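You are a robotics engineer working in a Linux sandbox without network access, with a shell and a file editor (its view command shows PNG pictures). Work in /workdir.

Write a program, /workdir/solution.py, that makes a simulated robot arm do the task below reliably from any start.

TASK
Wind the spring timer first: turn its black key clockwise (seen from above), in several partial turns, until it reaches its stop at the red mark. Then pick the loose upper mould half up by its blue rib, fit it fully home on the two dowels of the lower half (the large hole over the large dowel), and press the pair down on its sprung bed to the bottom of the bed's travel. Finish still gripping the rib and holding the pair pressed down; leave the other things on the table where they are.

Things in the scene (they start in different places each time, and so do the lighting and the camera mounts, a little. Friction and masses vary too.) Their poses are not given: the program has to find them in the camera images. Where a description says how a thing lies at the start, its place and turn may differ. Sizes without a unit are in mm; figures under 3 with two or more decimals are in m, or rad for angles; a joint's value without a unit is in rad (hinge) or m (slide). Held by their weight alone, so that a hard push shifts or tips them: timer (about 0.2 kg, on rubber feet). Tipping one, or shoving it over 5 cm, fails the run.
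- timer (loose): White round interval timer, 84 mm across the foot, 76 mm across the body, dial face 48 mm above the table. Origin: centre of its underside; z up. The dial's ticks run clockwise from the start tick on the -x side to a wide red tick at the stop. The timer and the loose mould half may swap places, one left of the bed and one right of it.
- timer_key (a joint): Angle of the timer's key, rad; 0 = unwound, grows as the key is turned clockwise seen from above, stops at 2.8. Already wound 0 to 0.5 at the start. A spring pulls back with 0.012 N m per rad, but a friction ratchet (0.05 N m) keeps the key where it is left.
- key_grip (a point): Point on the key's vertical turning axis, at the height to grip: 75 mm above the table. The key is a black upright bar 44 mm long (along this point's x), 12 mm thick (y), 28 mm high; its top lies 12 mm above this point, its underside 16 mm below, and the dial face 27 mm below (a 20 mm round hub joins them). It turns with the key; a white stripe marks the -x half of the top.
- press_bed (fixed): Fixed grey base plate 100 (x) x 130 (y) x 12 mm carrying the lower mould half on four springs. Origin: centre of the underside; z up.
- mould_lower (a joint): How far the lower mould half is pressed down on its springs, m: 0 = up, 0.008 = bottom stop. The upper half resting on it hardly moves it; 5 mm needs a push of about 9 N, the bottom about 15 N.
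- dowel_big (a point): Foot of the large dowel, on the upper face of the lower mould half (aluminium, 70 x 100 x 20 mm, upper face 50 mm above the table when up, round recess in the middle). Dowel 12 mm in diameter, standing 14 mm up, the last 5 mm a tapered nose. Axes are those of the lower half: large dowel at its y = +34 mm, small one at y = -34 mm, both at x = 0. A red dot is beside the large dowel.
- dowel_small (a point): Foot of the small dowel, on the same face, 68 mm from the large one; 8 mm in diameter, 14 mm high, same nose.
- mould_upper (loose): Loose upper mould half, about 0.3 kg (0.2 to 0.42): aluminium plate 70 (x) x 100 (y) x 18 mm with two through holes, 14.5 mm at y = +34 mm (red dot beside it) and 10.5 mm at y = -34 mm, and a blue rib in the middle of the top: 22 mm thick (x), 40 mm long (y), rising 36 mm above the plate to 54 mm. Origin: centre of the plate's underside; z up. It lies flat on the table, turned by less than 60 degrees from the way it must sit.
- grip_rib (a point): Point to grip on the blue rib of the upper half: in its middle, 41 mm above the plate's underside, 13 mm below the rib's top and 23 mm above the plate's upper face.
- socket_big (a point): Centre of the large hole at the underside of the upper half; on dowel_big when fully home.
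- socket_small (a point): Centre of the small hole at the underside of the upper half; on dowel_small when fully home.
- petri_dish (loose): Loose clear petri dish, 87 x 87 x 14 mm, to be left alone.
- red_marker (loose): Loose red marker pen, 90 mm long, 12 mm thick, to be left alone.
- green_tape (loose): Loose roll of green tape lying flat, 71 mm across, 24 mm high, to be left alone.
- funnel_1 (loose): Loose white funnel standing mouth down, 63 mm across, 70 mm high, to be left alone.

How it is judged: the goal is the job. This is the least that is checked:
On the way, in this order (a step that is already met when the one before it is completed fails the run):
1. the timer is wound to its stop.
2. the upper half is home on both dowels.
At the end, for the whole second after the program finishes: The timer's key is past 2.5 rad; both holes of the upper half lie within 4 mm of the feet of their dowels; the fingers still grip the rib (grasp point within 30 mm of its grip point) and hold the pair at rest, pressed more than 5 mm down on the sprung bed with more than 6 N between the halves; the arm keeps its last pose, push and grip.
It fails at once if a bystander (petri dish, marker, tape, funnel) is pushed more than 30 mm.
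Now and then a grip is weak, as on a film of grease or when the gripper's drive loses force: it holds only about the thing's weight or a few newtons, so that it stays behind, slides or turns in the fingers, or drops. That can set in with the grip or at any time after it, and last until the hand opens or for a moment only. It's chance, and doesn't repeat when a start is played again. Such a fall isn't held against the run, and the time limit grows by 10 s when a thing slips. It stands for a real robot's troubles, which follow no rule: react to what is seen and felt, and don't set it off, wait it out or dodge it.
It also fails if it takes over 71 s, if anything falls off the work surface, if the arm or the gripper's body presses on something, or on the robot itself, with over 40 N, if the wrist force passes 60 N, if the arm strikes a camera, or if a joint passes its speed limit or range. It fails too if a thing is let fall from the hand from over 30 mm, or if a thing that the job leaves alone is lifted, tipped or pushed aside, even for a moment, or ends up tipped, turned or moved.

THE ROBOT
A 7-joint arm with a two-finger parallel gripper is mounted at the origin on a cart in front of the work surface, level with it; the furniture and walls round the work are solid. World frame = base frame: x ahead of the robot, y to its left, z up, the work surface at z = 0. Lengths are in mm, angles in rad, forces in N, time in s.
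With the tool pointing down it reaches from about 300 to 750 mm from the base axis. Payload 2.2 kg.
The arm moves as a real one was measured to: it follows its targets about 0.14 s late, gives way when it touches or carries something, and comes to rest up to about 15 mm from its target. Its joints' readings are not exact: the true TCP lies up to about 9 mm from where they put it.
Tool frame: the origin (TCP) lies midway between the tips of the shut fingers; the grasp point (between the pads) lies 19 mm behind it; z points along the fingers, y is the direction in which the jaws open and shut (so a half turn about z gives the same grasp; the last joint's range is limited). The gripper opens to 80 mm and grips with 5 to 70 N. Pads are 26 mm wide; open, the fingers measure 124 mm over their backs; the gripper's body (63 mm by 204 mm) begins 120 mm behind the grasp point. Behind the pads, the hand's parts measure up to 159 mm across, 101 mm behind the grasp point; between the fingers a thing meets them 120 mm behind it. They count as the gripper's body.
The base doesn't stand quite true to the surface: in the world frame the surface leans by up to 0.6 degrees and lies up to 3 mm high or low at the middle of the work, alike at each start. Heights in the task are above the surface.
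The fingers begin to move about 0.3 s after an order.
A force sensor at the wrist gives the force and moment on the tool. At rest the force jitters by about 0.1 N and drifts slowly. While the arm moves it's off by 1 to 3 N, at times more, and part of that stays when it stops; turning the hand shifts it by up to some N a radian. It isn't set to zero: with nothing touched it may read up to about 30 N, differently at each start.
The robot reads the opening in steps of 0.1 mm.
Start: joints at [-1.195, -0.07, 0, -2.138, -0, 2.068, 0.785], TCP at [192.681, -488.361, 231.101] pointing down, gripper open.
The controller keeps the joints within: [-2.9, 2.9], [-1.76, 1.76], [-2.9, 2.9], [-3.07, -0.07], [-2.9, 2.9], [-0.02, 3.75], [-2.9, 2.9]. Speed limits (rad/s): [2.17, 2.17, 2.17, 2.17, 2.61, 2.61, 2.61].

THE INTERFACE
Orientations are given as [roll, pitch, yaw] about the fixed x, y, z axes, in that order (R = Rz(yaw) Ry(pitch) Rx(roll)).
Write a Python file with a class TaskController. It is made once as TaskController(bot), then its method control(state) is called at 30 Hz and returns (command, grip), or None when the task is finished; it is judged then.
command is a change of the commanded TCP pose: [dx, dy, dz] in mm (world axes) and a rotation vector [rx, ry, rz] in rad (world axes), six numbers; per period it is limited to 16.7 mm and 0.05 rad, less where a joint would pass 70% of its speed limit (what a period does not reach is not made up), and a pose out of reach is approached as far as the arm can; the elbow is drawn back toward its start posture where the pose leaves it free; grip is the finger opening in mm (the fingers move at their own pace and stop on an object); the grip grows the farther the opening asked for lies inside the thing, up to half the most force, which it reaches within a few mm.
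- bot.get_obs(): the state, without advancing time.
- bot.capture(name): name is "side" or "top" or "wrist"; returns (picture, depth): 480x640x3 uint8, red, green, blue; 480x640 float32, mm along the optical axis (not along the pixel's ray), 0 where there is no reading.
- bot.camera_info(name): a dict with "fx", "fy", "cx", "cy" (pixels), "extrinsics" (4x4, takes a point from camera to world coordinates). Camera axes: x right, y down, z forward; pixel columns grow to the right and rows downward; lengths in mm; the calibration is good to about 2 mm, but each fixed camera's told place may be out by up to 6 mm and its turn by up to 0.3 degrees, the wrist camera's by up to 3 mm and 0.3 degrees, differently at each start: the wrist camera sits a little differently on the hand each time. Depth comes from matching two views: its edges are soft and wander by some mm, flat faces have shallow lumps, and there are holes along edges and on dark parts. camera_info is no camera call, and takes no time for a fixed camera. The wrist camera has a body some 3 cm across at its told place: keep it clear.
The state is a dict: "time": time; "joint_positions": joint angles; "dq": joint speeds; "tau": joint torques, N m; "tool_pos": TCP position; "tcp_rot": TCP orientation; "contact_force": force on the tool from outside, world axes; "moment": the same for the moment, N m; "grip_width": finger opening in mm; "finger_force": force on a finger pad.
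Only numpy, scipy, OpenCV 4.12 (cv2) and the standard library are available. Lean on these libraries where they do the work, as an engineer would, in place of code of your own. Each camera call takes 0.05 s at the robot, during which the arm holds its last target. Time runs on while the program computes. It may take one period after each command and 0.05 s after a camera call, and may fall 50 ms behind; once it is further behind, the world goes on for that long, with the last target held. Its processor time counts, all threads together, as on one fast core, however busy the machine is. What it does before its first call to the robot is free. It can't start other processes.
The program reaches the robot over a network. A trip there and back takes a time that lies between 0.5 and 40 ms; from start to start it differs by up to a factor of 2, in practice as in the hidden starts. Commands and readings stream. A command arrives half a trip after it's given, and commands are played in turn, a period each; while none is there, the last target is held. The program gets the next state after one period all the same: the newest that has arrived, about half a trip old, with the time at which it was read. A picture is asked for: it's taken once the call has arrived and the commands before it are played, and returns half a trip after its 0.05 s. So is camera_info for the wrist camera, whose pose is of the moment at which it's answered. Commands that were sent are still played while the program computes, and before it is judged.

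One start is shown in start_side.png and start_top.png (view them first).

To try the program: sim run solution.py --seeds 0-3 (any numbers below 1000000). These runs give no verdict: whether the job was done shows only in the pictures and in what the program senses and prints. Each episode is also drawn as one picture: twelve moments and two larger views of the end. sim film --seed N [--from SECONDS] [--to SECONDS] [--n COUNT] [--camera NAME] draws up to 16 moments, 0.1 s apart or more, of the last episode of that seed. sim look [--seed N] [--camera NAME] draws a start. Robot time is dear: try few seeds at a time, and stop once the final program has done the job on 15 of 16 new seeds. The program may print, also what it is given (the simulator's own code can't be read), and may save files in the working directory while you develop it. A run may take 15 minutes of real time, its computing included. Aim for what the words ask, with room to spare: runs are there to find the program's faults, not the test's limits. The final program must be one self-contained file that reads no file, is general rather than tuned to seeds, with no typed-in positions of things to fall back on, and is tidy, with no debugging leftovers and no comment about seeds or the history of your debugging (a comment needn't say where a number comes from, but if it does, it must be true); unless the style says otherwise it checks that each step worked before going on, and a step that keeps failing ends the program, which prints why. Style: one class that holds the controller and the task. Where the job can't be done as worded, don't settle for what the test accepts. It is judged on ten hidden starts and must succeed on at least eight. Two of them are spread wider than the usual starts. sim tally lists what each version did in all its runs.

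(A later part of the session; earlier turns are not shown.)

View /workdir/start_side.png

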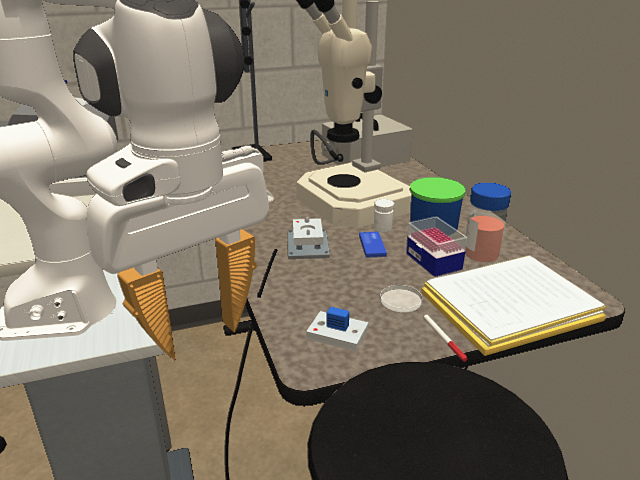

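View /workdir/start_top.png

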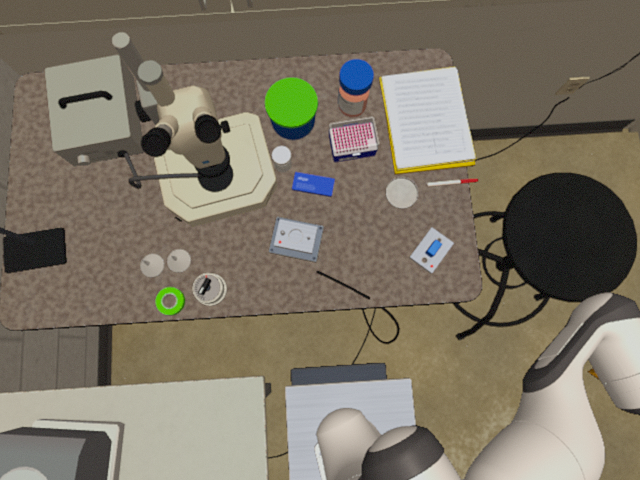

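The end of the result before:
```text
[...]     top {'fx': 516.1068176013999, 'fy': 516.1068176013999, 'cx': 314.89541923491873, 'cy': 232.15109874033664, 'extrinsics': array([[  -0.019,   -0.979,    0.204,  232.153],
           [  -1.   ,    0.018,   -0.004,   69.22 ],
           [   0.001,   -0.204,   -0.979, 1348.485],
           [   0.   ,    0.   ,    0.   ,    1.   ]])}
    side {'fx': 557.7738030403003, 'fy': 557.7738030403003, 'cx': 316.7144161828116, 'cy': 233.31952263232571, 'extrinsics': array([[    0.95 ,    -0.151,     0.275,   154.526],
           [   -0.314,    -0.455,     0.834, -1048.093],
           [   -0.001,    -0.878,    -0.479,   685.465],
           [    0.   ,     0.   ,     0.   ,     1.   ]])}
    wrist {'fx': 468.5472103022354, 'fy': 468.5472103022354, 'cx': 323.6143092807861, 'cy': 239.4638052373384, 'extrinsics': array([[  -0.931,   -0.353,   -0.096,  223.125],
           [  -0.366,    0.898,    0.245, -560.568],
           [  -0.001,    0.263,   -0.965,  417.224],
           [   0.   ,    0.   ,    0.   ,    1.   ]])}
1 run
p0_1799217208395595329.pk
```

```bash
cd /workdir; cat > u.py <<'E'
import numpy as np, cv2, pickle, glob
from scipy.spatial.transform import Rotation as Rot
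np.set_printoptions(precision=3,suppress=True,linewidth=160)
def cloud(d,i):
    v,u=np.mgrid[:480,:640]
    P=np.dstack([(u-i['cx'])/i['fx']*d,(v-i['cy'])/i['fy']*d,d])
    E=np.array(i['extrinsics'])
    return P@E[:3,:3].T+E[:3,3]
def col(z,a,b):
    return cv2.applyColorMap(np.clip((z-a)/(b-a)*255,0,255).astype(np.uint8),cv2.COLORMAP_TURBO)
E
python3 -c "
from u import *
o=pickle.load(open(glob.glob('d/p0*')[0],'rb'))
(im,d),i=o['top']
P=cloud(d,i)
h=col(P[...,2],-10,100);h[d==0]=0
a=np.vstack([im[130:320,100:500,::-1],h[130:320,100:500]])
cv2.imwrite('m.png',cv2.resize(a,None,fx=3.5,fy=3.5,interpolation=cv2.INTER_NEAREST))
for n,(u,v) in dict(bed=(325,227),timer=(418,236),up=(240,239),tape=(163,280),fun=(177,245),eye1=(158,127),eye2=(210,115),head=(205,140),base=(200,200),arm=(137,165),corner=(470,295),c2=(10,300)).items(): print(n,P[v,u],d[v,u])
st=o['st'];R=Rot.from_euler('xyz',st['tcp_rot']).as_matrix();E=o['wrist'][1]['extrinsics']
print(R.T@E[:3,:3],R.T@(E[:3,3]-st['tool_pos']))
(im,d),i=o['wrist']
h=col(d,50,300);h[d==0]=0
cv2.imwrite('m2.png',np.hstack([im[...,::-1],h]))
print(d[d>0].min())
# height map
H=np.full((300,400),-50.)
for c in('top','side'):
  (im,d),i=o[c];P=cloud(d,i)[d>0]
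  a=((1000-P[:,0])/4).astype(int);b=((900-P[:,1])/4).astype(int);k=(a>=0)&(a<300)&(b>=0)&(b<400)
  np.maximum.at(H,(a[k],b[k]),P[k,2])
h=cv2.resize(col(H,-50,600),None,fx=3,fy=3,interpolation=0)
for x in range(0,1000,100): cv2.line(h,(0,int((1000-x)*.75)),(1200,int((1000-x)*.75)),(99,99,99)); cv2.putText(h,str(x),(0,int((1000-x)*.75)),0,.5,(255,255,255))
for y in range(-600,900,100): cv2.line(h,(int((900-y)*.75),0),(int((900-y)*.75),900),(99,99,99)); cv2.putText(h,str(y),(int((900-y)*.75),20),0,.5,(255,255,255))
cv2.imwrite('m3.png',h)
"
```

View /workdir/m.png

View /workdir/m2.png

View /workdir/m3.png

```text
bed [519.157  36.598  33.78 ] 1345.7382
timer [ 232.153   69.22  1348.485] 0.0
up [488.986 256.043  46.277] 1326.3684
tape [393.437 465.246  -7.548] 1358.6459
fun [479.182 421.366  31.21 ] 1338.3796
eye1 [576.17  317.902 559.949] 840.988
eye2 [594.941 233.384 561.3  ] 843.87
head [627.731 281.25  374.001] 1033.7046
base [590.733 358.338  60.574] 1332.6575
arm [ 232.153   69.22  1348.485] 0.0
corner [ 345.423 -364.952  -91.015] 1434.2911
c2 [348.468 861.572  -5.982] 1346.168
[[-0.001 -0.965 -0.263]
 [ 1.    -0.001 -0.001]
 [ 0.001 -0.263  0.965]] [  78.435   -1.791 -185.928]
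87.15272
```

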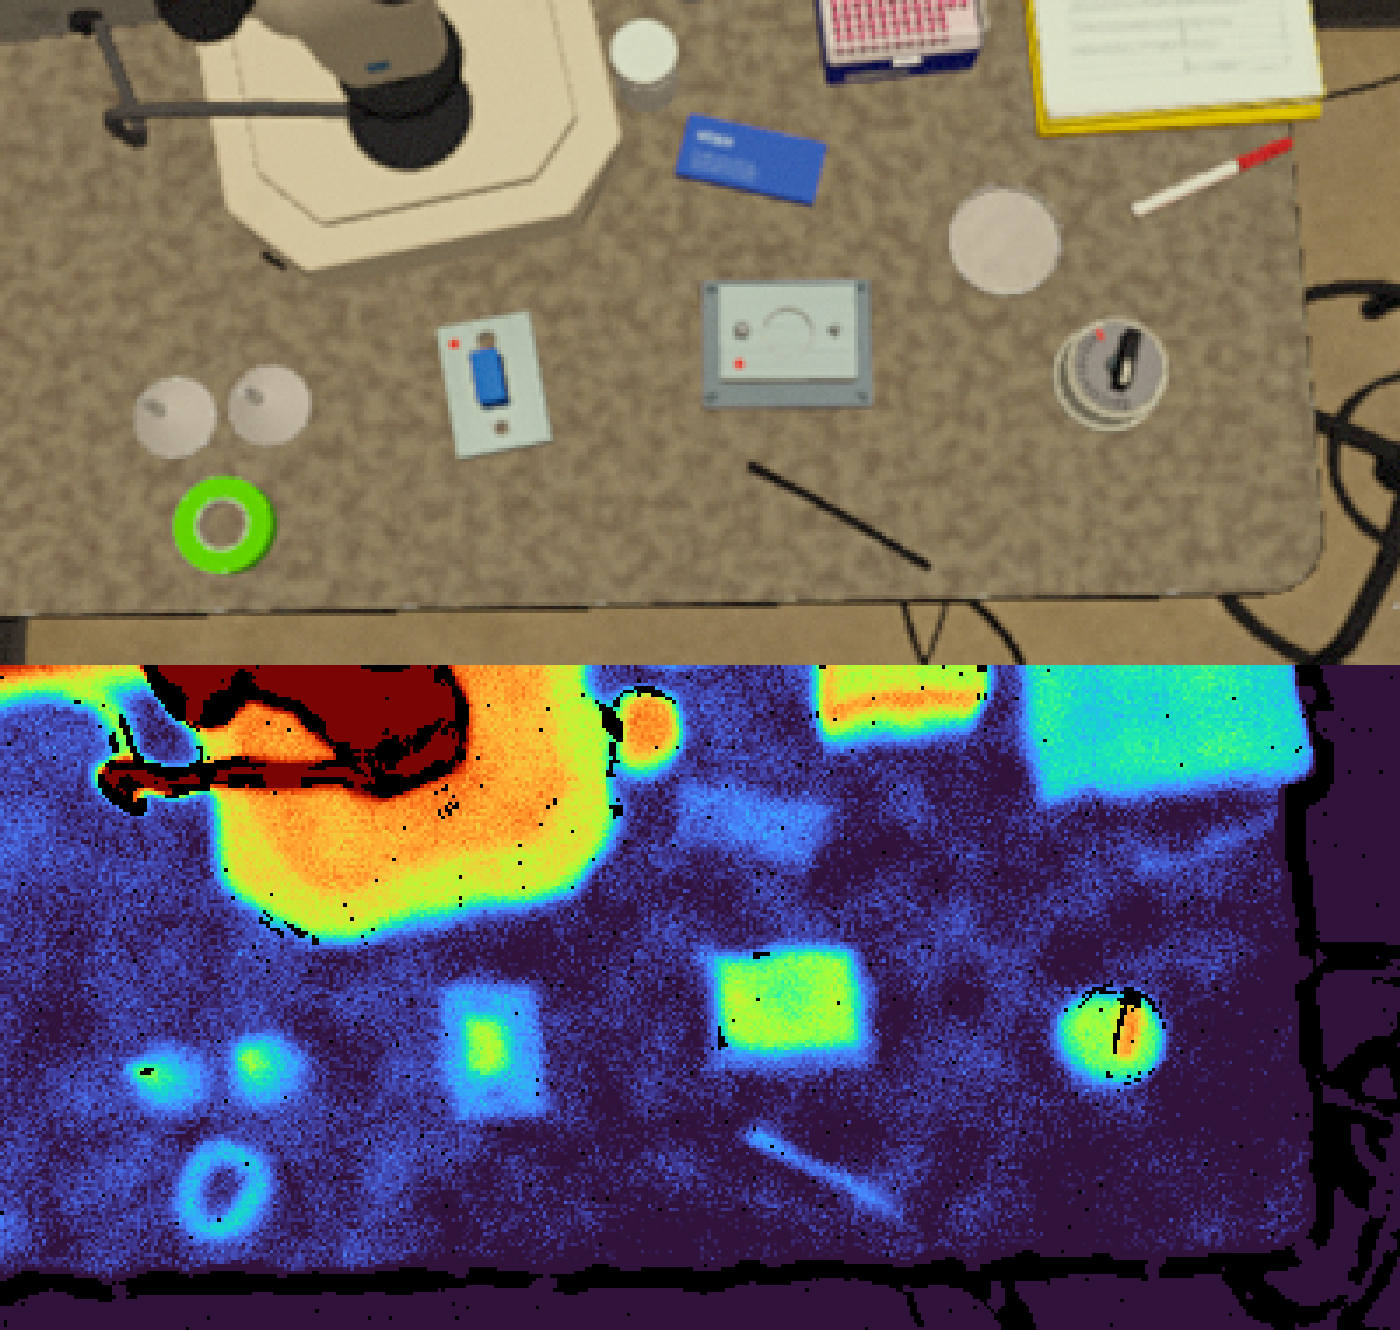

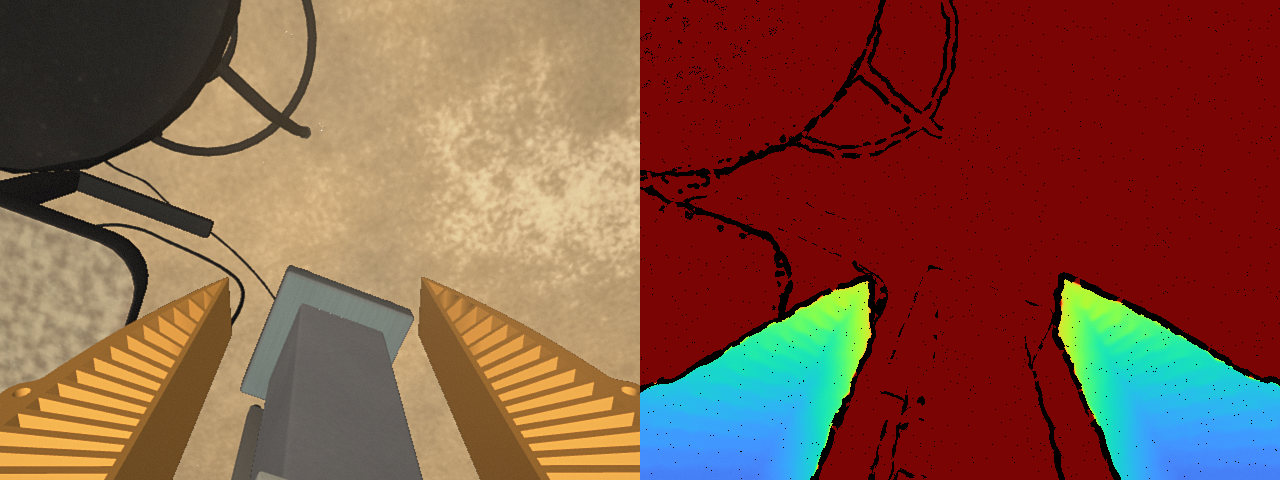

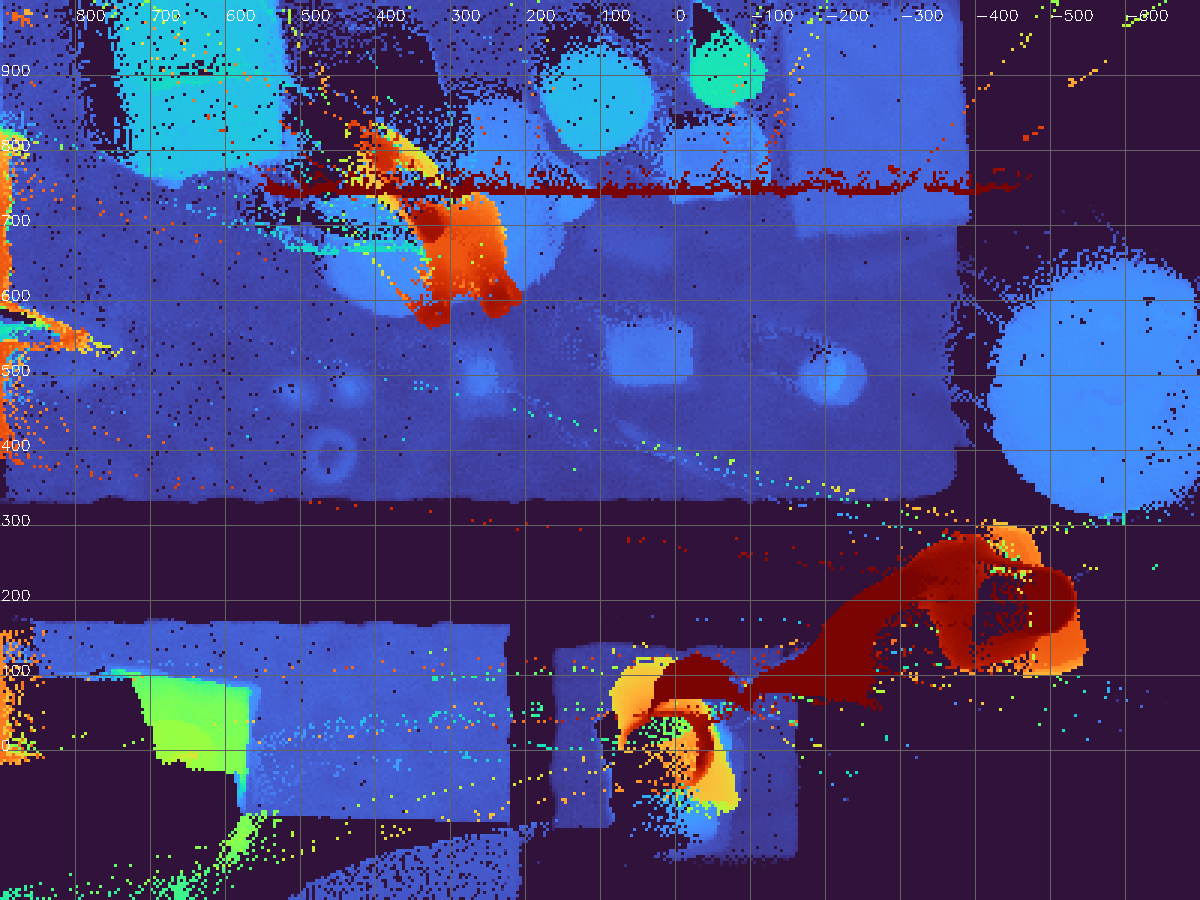

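```bash
cd /workdir; for s in $(seq 7 30); do sim look --seed $s --camera top >/dev/null; done; python3 -c "
from u import *
I=[cv2.imread(f'pics/look_{i}.png')[140:330,120:500] for i in range(8,32)]
for k,i in enumerate(I): cv2.putText(i,str(k+7),(5,20),0,.7,(0,0,255),2)
cv2.imwrite('m.png',cv2.resize(np.vstack([np.hstack(I[k:k+4]) for k in range(0,24,4)]),None,fx=1.25,fy=1.25))
o=pickle.load(open(glob.glob('d/p0*')[0],'rb'))
im2=np.zeros((1000,1600,3),np.uint8)+60
for c in('top','side'):
  (im,d),i=o[c];P=cloud(d,i)[d>0];C=im[d>0][:,::-1]
  k=(P[:,1]>150)&(P[:,1]<450)&(P[:,0]>300)&(P[:,0]<1000)&(P[:,2]>-20)&(P[:,2]<970)
  for p,cc in zip(P[k],C[k]):
    cv2.circle(im2,(int(p[0]-300),int(980-p[2])),1,tuple(map(int,cc)),-1)
    if p[0]<720: cv2.circle(im2,(int(1500-p[1]),int(980-p[2])),1,tuple(map(int,cc)),-1)
for z in range(0,1000,100): cv2.line(im2,(0,980-z),(1600,980-z),(0,99,0));cv2.putText(im2,str(z),(0,980-z),0,.5,(255,255,255))
for x in range(300,1000,100): cv2.line(im2,(x-300,0),(x-300,1000),(0,99,0));cv2.putText(im2,str(x),(x-300,20),0,.5,(255,255,255))
for y in range(100,600,100): cv2.line(im2,(1500-y,0),(1500-y,1000),(0,99,0));cv2.putText(im2,str(y),(1500-y,20),0,.5,(255,255,255))
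cv2.imwrite('m2.png',im2)
"
```

View /workdir/m.png

View /workdir/m2.png

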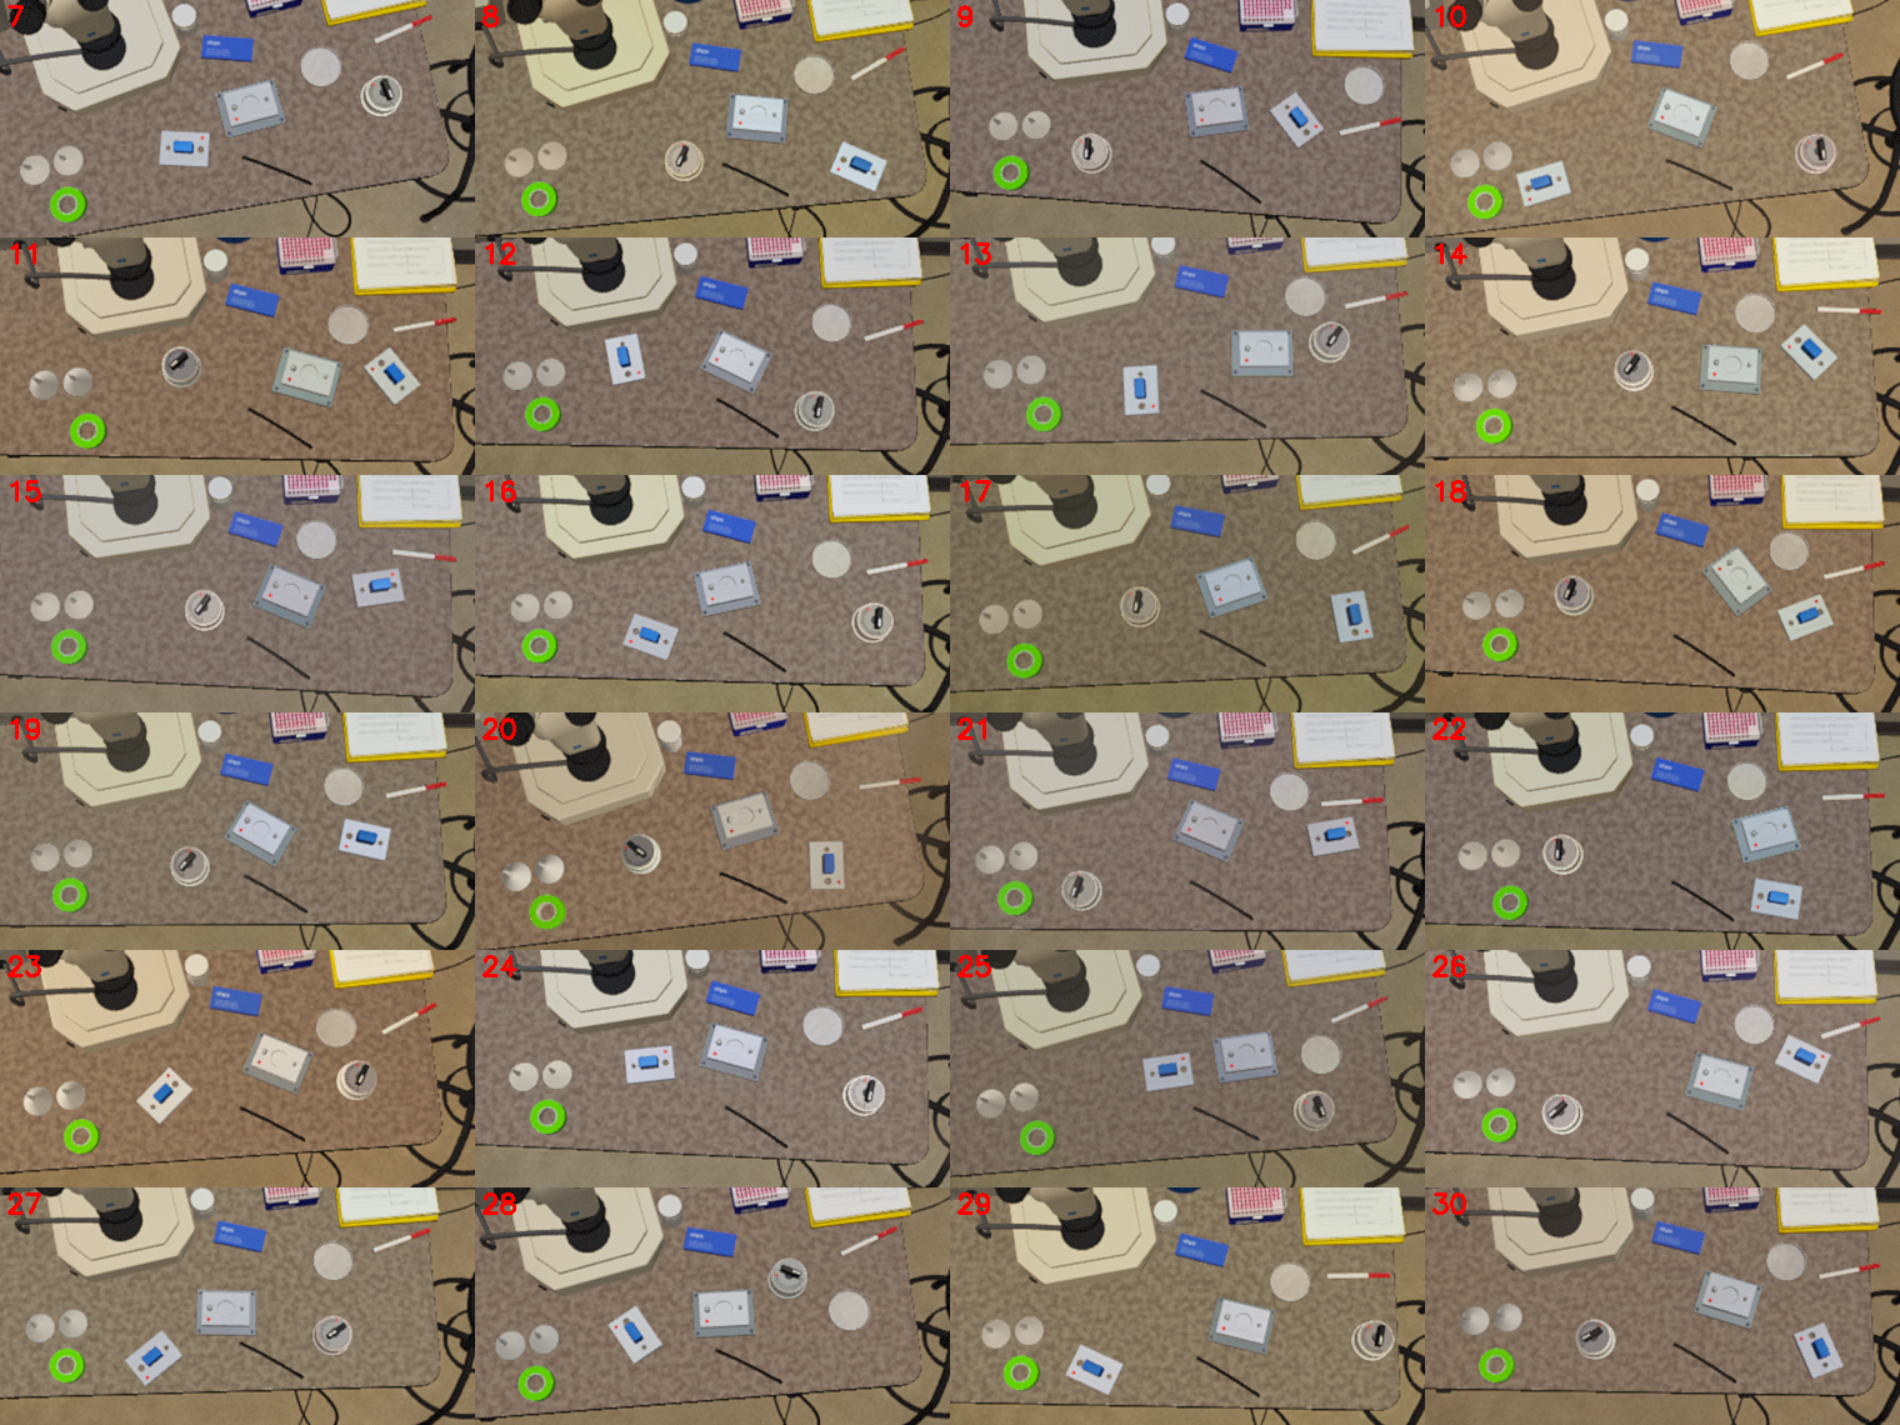

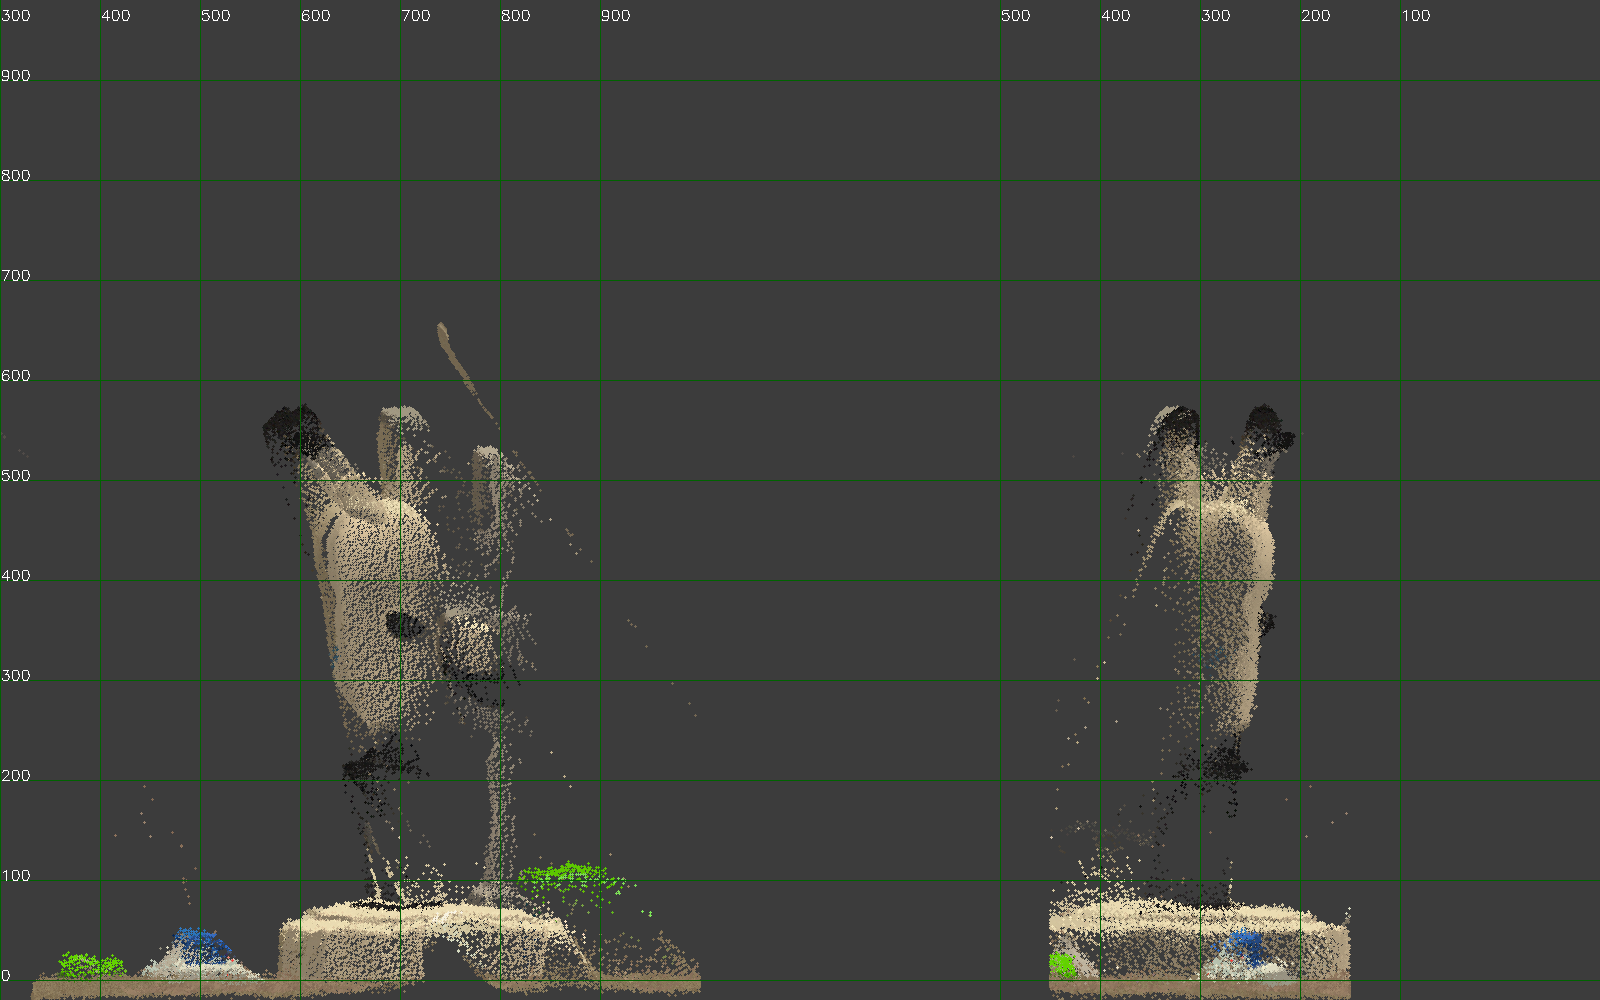

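```bash
cd /workdir; cat > probe1.py <<'E'
import numpy as np, pickle, time, os
from scipy.spatial.transform import Rotation as Rot
def down(y): return Rot.from_euler('xyz',[np.pi,0,y])
class TaskController:
    def __init__(s,bot):
        s.bot=bot; s.g=None; s.log=[]; s.pics=[]; s.grip=80
    def control(s,st):
        s.st=st
        if s.g is None:
            s.p=st['tool_pos'].copy(); s.yaw=st['tcp_rot'][2]; s.g=s.run()
        r=next(s.g,None)
        s.log.append((st,s.p.copy(),s.yaw,s.grip))
        if r is None: pickle.dump((s.log,s.pics),open('d/p1.pk','wb'))
        return r
    def move(s,p,yaw,T):
        p0=s.p.copy();y0=s.yaw;n=int(T*30);p=np.array(p,float)
        for i in range(1,n+1):
            t=i/n;a=t**3*(10-15*t+6*t*t)
            q=p0+a*(p-p0);y=y0+a*(yaw-y0)
            c=np.r_[q-s.p,0,0,y-s.yaw];s.p=q;s.yaw=y
            yield c,s.grip
    def wait(s,T):
        for i in range(int(T*30)): yield np.zeros(6),s.grip
    def pic(s): s.pics.append((s.bot.capture('wrist'),s.bot.camera_info('wrist'),s.st))
    def run(s):
        yield from s.move([500,-200,120],0,2); yield from s.wait(1); s.pic()
        s.grip=40
        yield from s.move([500,-200,120],1.57,1.5); yield from s.wait(.7); s.pic()
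        for k in range(1,4):
            yield from s.move([500+2*k,-200,120],1.57,.2); yield from s.wait(.4)
        yield from s.move([530,40,120],1.57,1.5); yield from s.wait(.7); s.pic()
        yield from s.move([490,256,100],0,1.5); yield from s.wait(.7); s.pic()
        s.grip=0
        yield from s.wait(1.0); s.pic()
E
sim run probe1.py --seeds 1; python3 -c "
from u import *
log,pics=pickle.load(open('d/p1.pk','rb'))
for st,p,y,g in log[::5]:
  R=Rot.from_euler('xyz',st['tcp_rot'])*Rot.from_euler('xyz',[np.pi,0,y]).inv()
  print('%.2f'%st['time'],p.round(0),(st['tool_pos']-p).round(1),R.as_rotvec(),st['contact_force'].round(1),st['moment'].round(2),g,st['grip_width'])
r=[]
for (im,d),i,st in pics:
  P=cloud(d,i);h=col(P[...,2],-10,100);h[d==0]=0
  r.append(np.vstack([im[...,::-1],h]))
  R=Rot.from_euler('xyz',st['tcp_rot']).as_matrix();E=i['extrinsics']
  print(Rot.from_matrix(R.T@E[:3,:3]).as_rotvec(),R.T@(E[:3,3]-st['tool_pos']))
cv2.imwrite('m.png',np.hstack(r[:2]));cv2.imwrite('m2.png',np.hstack(r[2:]))
"
```

View /workdir/m.png

View /workdir/m2.png

```text
seed 1: ran (14.02 s)
  peaks (forces smoothed over 0.04 s; joint_speed as a share of its limit): {'wrist_N': 1.22, 'joint_speed': 0.7}
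seed 1 drawn, picture: /workdir/pics/film_2_1.png
1 run
0.00 [ 193. -488.  231.] [-0. -0.  0.] [-0. -0. -0.] [ 0.6 -4.3 -1.9] [ 0.01 -0.01  0.01] 80 80.497
0.17 [ 195. -486.  230.] [-2.6 -2.5  1. ] [-0.   -0.   -0.01] [ 0.6 -4.3 -1.9] [ 0.   -0.    0.01] 80 80.497
0.33 [ 207. -475.  226.] [-12.4 -11.8   4.4] [ 0.001  0.001 -0.051] [-0.  -4.7 -1.3] [-0.05  0.07 -0.01] 80 80.295
0.50 [ 230. -453.  218.] [-25.  -25.1   7.8] [ 0.008  0.005 -0.104] [-0.3 -3.9 -1.1] [-0.07  0.1  -0.01] 80 79.992
0.67 [ 265. -421.  205.] [-35.1 -40.1   9.4] [ 0.011  0.01  -0.153] [-0.1 -4.5 -2.8] [-0.11  0.08 -0.  ] 80 79.992
0.83 [ 308. -380.  189.] [-41.9 -50.4  11.1] [ 0.01   0.016 -0.189] [ 0.3 -4.3 -1.8] [-0.1   0.06 -0.  ] 80 79.992
1.00 [ 356. -335.  172.] [-44.4 -53.1  13.1] [ 0.006  0.018 -0.208] [ 2.  -3.5 -0.7] [-0.05  0.03 -0.  ] 80 79.992
1.17 [ 402. -292.  155.] [-44.8 -48.3  15.9] [-0.002  0.015 -0.207] [ 1.4 -2.3 -3.6] [-0.   -0.    0.01] 80 79.992
1.33 [ 443. -254.  141.] [-42.3 -37.9  18.9] [-0.009  0.008 -0.186] [ 3.9 -0.2 -0.9] [0.07 0.03 0.03] 80 79.992
1.50 [ 473. -225.  130.] [-36.5 -23.4  15. ] [-0.004 -0.    -0.152] [ 3.   1.  -2.3] [0.1  0.01 0.04] 80 79.992
1.67 [ 492. -208.  123.] [-27.6  -9.9   8.7] [ 0.002 -0.001 -0.106] [ 2.   2.6 -2.3] [0.08 0.02 0.03] 80 79.992
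1.83 [ 499. -201.  120.] [-15.9   0.    3.3] [ 0.005  0.001 -0.059] [ 3.1  2.  -1. ] [ 0.03 -0.    0.04] 80 79.992
2.00 [ 500. -200.  120.] [-7.1  6.4 -0.4] [ 0.009  0.002 -0.028] [ 3.1  1.9 -2. ] [0.01 0.01 0.05] 80 79.992
2.17 [ 500. -200.  120.] [-5.   6.2 -1.1] [ 0.01   0.001 -0.019] [ 2.7  1.6 -2.4] [-0.04  0.07  0.04] 80 79.992
2.33 [ 500. -200.  120.] [-5.2  4.4 -0.9] [ 0.008  0.001 -0.018] [ 2.5  1.5 -1.9] [-0.05  0.08  0.04] 80 79.992
2.50 [ 500. -200.  120.] [-5.3  4.  -1. ] [ 0.007  0.002 -0.017] [ 2.5  1.8 -2. ] [-0.03  0.08  0.04] 80 79.992
2.67 [ 500. -200.  120.] [-5.3  3.9 -1.1] [ 0.006  0.002 -0.016] [ 2.5  1.8 -2.1] [-0.03  0.06  0.04] 80 79.992
2.83 [ 500. -200.  120.] [-5.4  3.7 -1.2] [ 0.004  0.003 -0.016] [ 2.5  1.9 -2.2] [-0.03  0.07  0.05] 80 79.992
3.00 [ 500. -200.  120.] [-5.5  3.4 -1.2] [ 0.003  0.004 -0.015] [ 2.2  1.7 -2. ] [-0.04  0.07  0.04] 40 79.992
3.23 [ 500. -200.  120.] [-5.5  3.1 -1.3] [ 0.002  0.004 -0.043] [ 2.7  1.8 -2.1] [-0.04  0.07  0.03] 40 79.992
3.40 [ 500. -200.  120.] [-5.6  2.9 -1.3] [ 0.001  0.005 -0.13 ] [ 2.6  1.5 -1.7] [-0.04  0.08  0.03] 40 79.28500000000001
3.57 [ 500. -200.  120.] [-5.6  2.7 -1.4] [ 0.     0.005 -0.239] [ 1.9  2.2 -2.6] [-0.05  0.07  0.03] 40 65.145
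3.73 [ 500. -200.  120.] [-5.7  2.4 -1.4] [ 0.     0.005 -0.335] [ 2.1  3.7 -2.3] [-0.07  0.08  0.06] 40 48.480000000000004
3.90 [ 500. -200.  120.] [-5.7  2.4 -1.3] [-0.     0.005 -0.416] [ 0.3  4.4 -2.2] [-0.09  0.08  0.05] 40 40.299
4.07 [ 500. -200.  120.] [-5.7  2.4 -1.3] [-0.     0.005 -0.448] [-0.   5.9 -1.8] [-0.11  0.07  0.08] 40 39.996
4.23 [ 500. -200.  120.] [-5.7  2.4 -1.3] [-0.     0.005 -0.392] [-1.1  5.2 -2.3] [-0.12  0.06  0.09] 40 39.996
4.40 [ 500. -200.  120.] [-5.7  2.4 -1.3] [ 0.     0.005 -0.288] [-2.6  5.8 -1.1] [-0.13  0.06  0.1 ] 40 39.996
4.57 [ 500. -200.  120.] [-5.8  2.3 -1.3] [ 0.     0.005 -0.206] [-2.6  5.7 -1.8] [-0.14  0.06  0.1 ] 40 39.996
4.73 [ 500. -200.  120.] [-5.8  2.1 -1.4] [-0.     0.005 -0.181] [-3.1  5.7 -1.7] [-0.15  0.05  0.09] 40 39.996
4.90 [ 500. -200.  120.] [-5.8  2.2 -1.4] [-0.001  0.005 -0.175] [-3.1  5.7 -1.5] [-0.14  0.04  0.09] 40 39.996
5.07 [ 500. -200.  120.] [-5.7  2.2 -1.5] [-0.002  0.006 -0.174] [-3.1  5.5 -1.6] [-0.14  0.05  0.09] 40 39.996
5.23 [ 500. -200.  120.] [-5.8  2.  -1.5] [-0.003  0.006 -0.173] [-3.   5.9 -1.5] [-0.12  0.04  0.08] 40 39.996
5.46 [ 502. -200.  120.] [-7.7  1.8 -1.5] [-0.004  0.006 -0.173] [-3.1  5.7 -1.6] [-0.13  0.05  0.08] 40 39.996
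5.62 [ 502. -200.  120.] [-6.8  1.7 -0.7] [-0.005  0.005 -0.172] [-3.5  5.8 -1.6] [-0.13  0.04  0.09] 40 39.996
5.79 [ 502. -200.  120.] [-6.3  1.6 -0.4] [-0.006  0.004 -0.172] [-3.3  5.5 -1.8] [-0.13  0.05  0.09] 40 39.996
5.96 [ 502. -200.  120.] [-6.8  1.4 -0.4] [-0.006  0.004 -0.172] [-3.4  5.6 -1.7] [-0.14  0.05  0.09] 40 39.996
6.12 [ 504. -200.  120.] [-8.   1.3 -0.3] [-0.007  0.004 -0.172] [-3.4  5.7 -1.9] [-0.13  0.06  0.09] 40 39.996
6.29 [ 504. -200.  120.] [-6.7  1.2 -0.3] [-0.008  0.003 -0.171] [-3.5  5.8 -1.9] [-0.13  0.05  0.09] 40 39.996
6.46 [ 504. -200.  120.] [-6.3  1.1 -0.5] [-0.008  0.004 -0.17 ] [-3.6  5.8 -1.9] [-0.13  0.05  0.09] 40 39.996
6.62 [ 506. -200.  120.] [-7.9  0.9 -0.6] [-0.008  0.004 -0.171] [-3.3  5.8 -1.9] [-0.13  0.06  0.08] 40 39.996
6.79 [ 506. -200.  120.] [-7.3  0.8 -0.4] [-0.009  0.003 -0.17 ] [-3.2  5.7 -2. ] [-0.12  0.05  0.08] 40 39.996
6.96 [ 506. -200.  120.] [-6.3  0.7 -0.5] [-0.009  0.003 -0.169] [-3.2  5.9 -1.8] [-0.12  0.04  0.08] 40 39.996
7.12 [ 506. -200.  120.] [-6.1  0.5 -0.7] [-0.01   0.003 -0.169] [-3.   5.7 -1.7] [-0.12  0.05  0.09] 40 39.996
7.29 [ 506. -195.  120.] [-6.6 -4.1 -0.7] [-0.01   0.003 -0.169] [-3.1  5.3 -1.8] [-0.15  0.05  0.09] 40 39.996
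7.46 [ 508. -177.  120.] [ -7.2 -19.8  -0.8] [-0.01   0.003 -0.163] [-3.4  4.9 -1.5] [-0.2   0.07  0.09] 40 39.996
7.62 [ 512. -141.  120.] [ -5.7 -41.3  -0.8] [-0.01   0.003 -0.149] [-4.1  4.1 -2. ] [-0.28  0.09  0.08] 40 39.996
7.79 [517. -95. 120.] [ -1.9 -55.2  -2.4] [-0.007  0.006 -0.146] [-4.   3.8 -0.7] [-0.26  0.03  0.08] 40 39.996
7.96 [521. -46. 120.] [  0.8 -55.5  -5.6] [-0.003  0.012 -0.145] [-2.3  6.2 -1.3] [-0.17  0.02  0.08] 40 39.996
8.12 [526.  -3. 120.] [  2.3 -45.3  -6.9] [-0.     0.015 -0.143] [-2.3  5.9 -2.1] [-0.1   0.01  0.09] 40 39.996
8.29 [529.  26. 120.] [  1.8 -28.6  -6.5] [ 0.001  0.014 -0.143] [-4.   6.7 -1. ] [-0.03 -0.    0.08] 40 39.996
8.46 [530.  39. 120.] [  0.2 -11.2  -6.3] [ 0.002  0.013 -0.143] [-3.2  6.6 -2. ] [0.   0.03 0.09] 40 39.996
8.62 [530.  40. 120.] [-0.6 -0.3 -6.3] [ 0.002  0.012 -0.143] [-3.2  6.6 -1.8] [-0.06  0.02  0.09] 40 39.996
8.79 [530.  40. 120.] [-0.7  0.6 -6.3] [ 0.001  0.012 -0.144] [-3.2  5.8 -1.8] [-0.12  0.02  0.09] 40 39.996
8.96 [530.  40. 120.] [-0.5 -1.5 -6.4] [ 0.     0.012 -0.148] [-3.5  5.5 -2. ] [-0.15  0.03  0.09] 40 39.996
9.12 [530.  40. 120.] [-0.5 -2.1 -6.5] [-0.001  0.012 -0.149] [-3.3  5.5 -1.9] [-0.14  0.03  0.08] 40 39.996
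9.29 [530.  40. 120.] [-0.5 -1.9 -6.6] [-0.002  0.012 -0.148] [-3.3  5.8 -1.8] [-0.13  0.03  0.08] 40 39.996
9.53 [530.  42. 120.] [ 0.  -4.5 -6.5] [-0.003  0.012 -0.129] [-3.3  5.5 -1.8] [-0.14  0.03  0.08] 40 39.996
9.69 [527.  57. 118.] [  2.5 -16.8  -5.2] [-0.003  0.012 -0.05 ] [-2.5  5.1 -1.6] [-0.2   0.02  0.1 ] 40 39.996
9.86 [522.  85. 116.] [  6.9 -33.3  -2.6] [-0.003  0.012  0.058] [-2.   4.2 -1.7] [-0.23  0.02  0.1 ] 40 39.996
10.03 [514. 126. 112.] [ 11.1 -45.8   1.2] [-0.003  0.01   0.16 ] [-0.7  4.6 -1.9] [-0.2   0.    0.08] 40 39.996
10.19 [506. 170. 108.] [ 11.9 -51.2   4.4] [-0.001  0.008  0.263] [-0.2  5.9 -0.5] [-0.1   0.03  0.08] 40 39.996
10.36 [498. 211. 104.] [  9.  -49.9   6.6] [0.002 0.006 0.332] [ 1.9  4.5 -1.1] [-0.05  0.06  0.07] 40 39.996
10.53 [493. 239. 102.] [  2.7 -42.    5.2] [0.006 0.006 0.312] [ 1.4  2.8 -2.1] [0.   0.1  0.05] 40 39.996
10.69 [490. 254. 100.] [ -3.5 -27.9   2.8] [0.008 0.008 0.216] [ 1.7  2.5 -2.1] [0.02 0.1  0.03] 40 39.996
10.86 [490. 256. 100.] [ -6.1 -14.3   1.3] [0.009 0.009 0.126] [ 2.   3.5 -1.6] [0.06 0.09 0.03] 40 39.996
11.03 [490. 256. 100.] [ -4.9 -12.5   0.6] [0.008 0.009 0.093] [ 2.3  2.3 -2. ] [-0.01  0.06  0.05] 40 39.996
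11.19 [490. 256. 100.] [ -3.  -15.3   0.4] [0.007 0.008 0.085] [ 2.5  2.  -1.6] [-0.05  0.04  0.03] 40 39.996
11.36 [490. 256. 100.] [ -2.4 -16.2   0.4] [0.005 0.007 0.083] [ 2.6  1.9 -1.9] [-0.04  0.06  0.04] 40 39.996
11.53 [490. 256. 100.] [ -2.5 -16.1   0.3] [0.004 0.007 0.084] [ 2.6  1.8 -2. ] [-0.03  0.06  0.04] 40 39.996
11.76 [490. 256. 100.] [ -2.4 -16.1   0.3] [0.002 0.006 0.085] [ 2.7  1.9 -2.1] [-0.01  0.06  0.04] 0 39.996
11.93 [490. 256. 100.] [ -2.2 -16.5   0.2] [0.001 0.006 0.085] [ 2.6  1.8 -2. ] [-0.02  0.06  0.03] 0 39.996
12.09 [490. 256. 100.] [ -2.1 -16.7   0.2] [0.    0.005 0.085] [ 2.7  1.8 -2. ] [-0.02  0.07  0.04] 0 31.511999999999997
12.26 [490. 256. 100.] [ -1.9 -16.9   0.1] [-0.001  0.005  0.085] [ 2.6  2.  -1.9] [-0.02  0.06  0.05] 0 15.15
12.43 [490. 256. 100.] [ -1.8 -17.    0.1] [-0.002  0.004  0.085] [ 2.5  1.9 -1.7] [-0.02  0.07  0.04] 0 1.313
12.59 [490. 256. 100.] [ -1.7 -17.2   0.1] [-0.003  0.004  0.085] [ 2.6  2.2 -1.6] [-0.02  0.06  0.03] 0 0.505
[-0.209 -0.209  1.562] [  78.443   -1.765 -185.883]
[-0.209 -0.21   1.562] [  78.412   -1.796 -185.891]
[-0.209 -0.21   1.562] [  78.472   -1.804 -185.864]
[-0.209 -0.209  1.562] [  78.435   -1.85  -185.919]
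[-0.209 -0.209  1.562] [  78.445   -1.792 -185.925]
```

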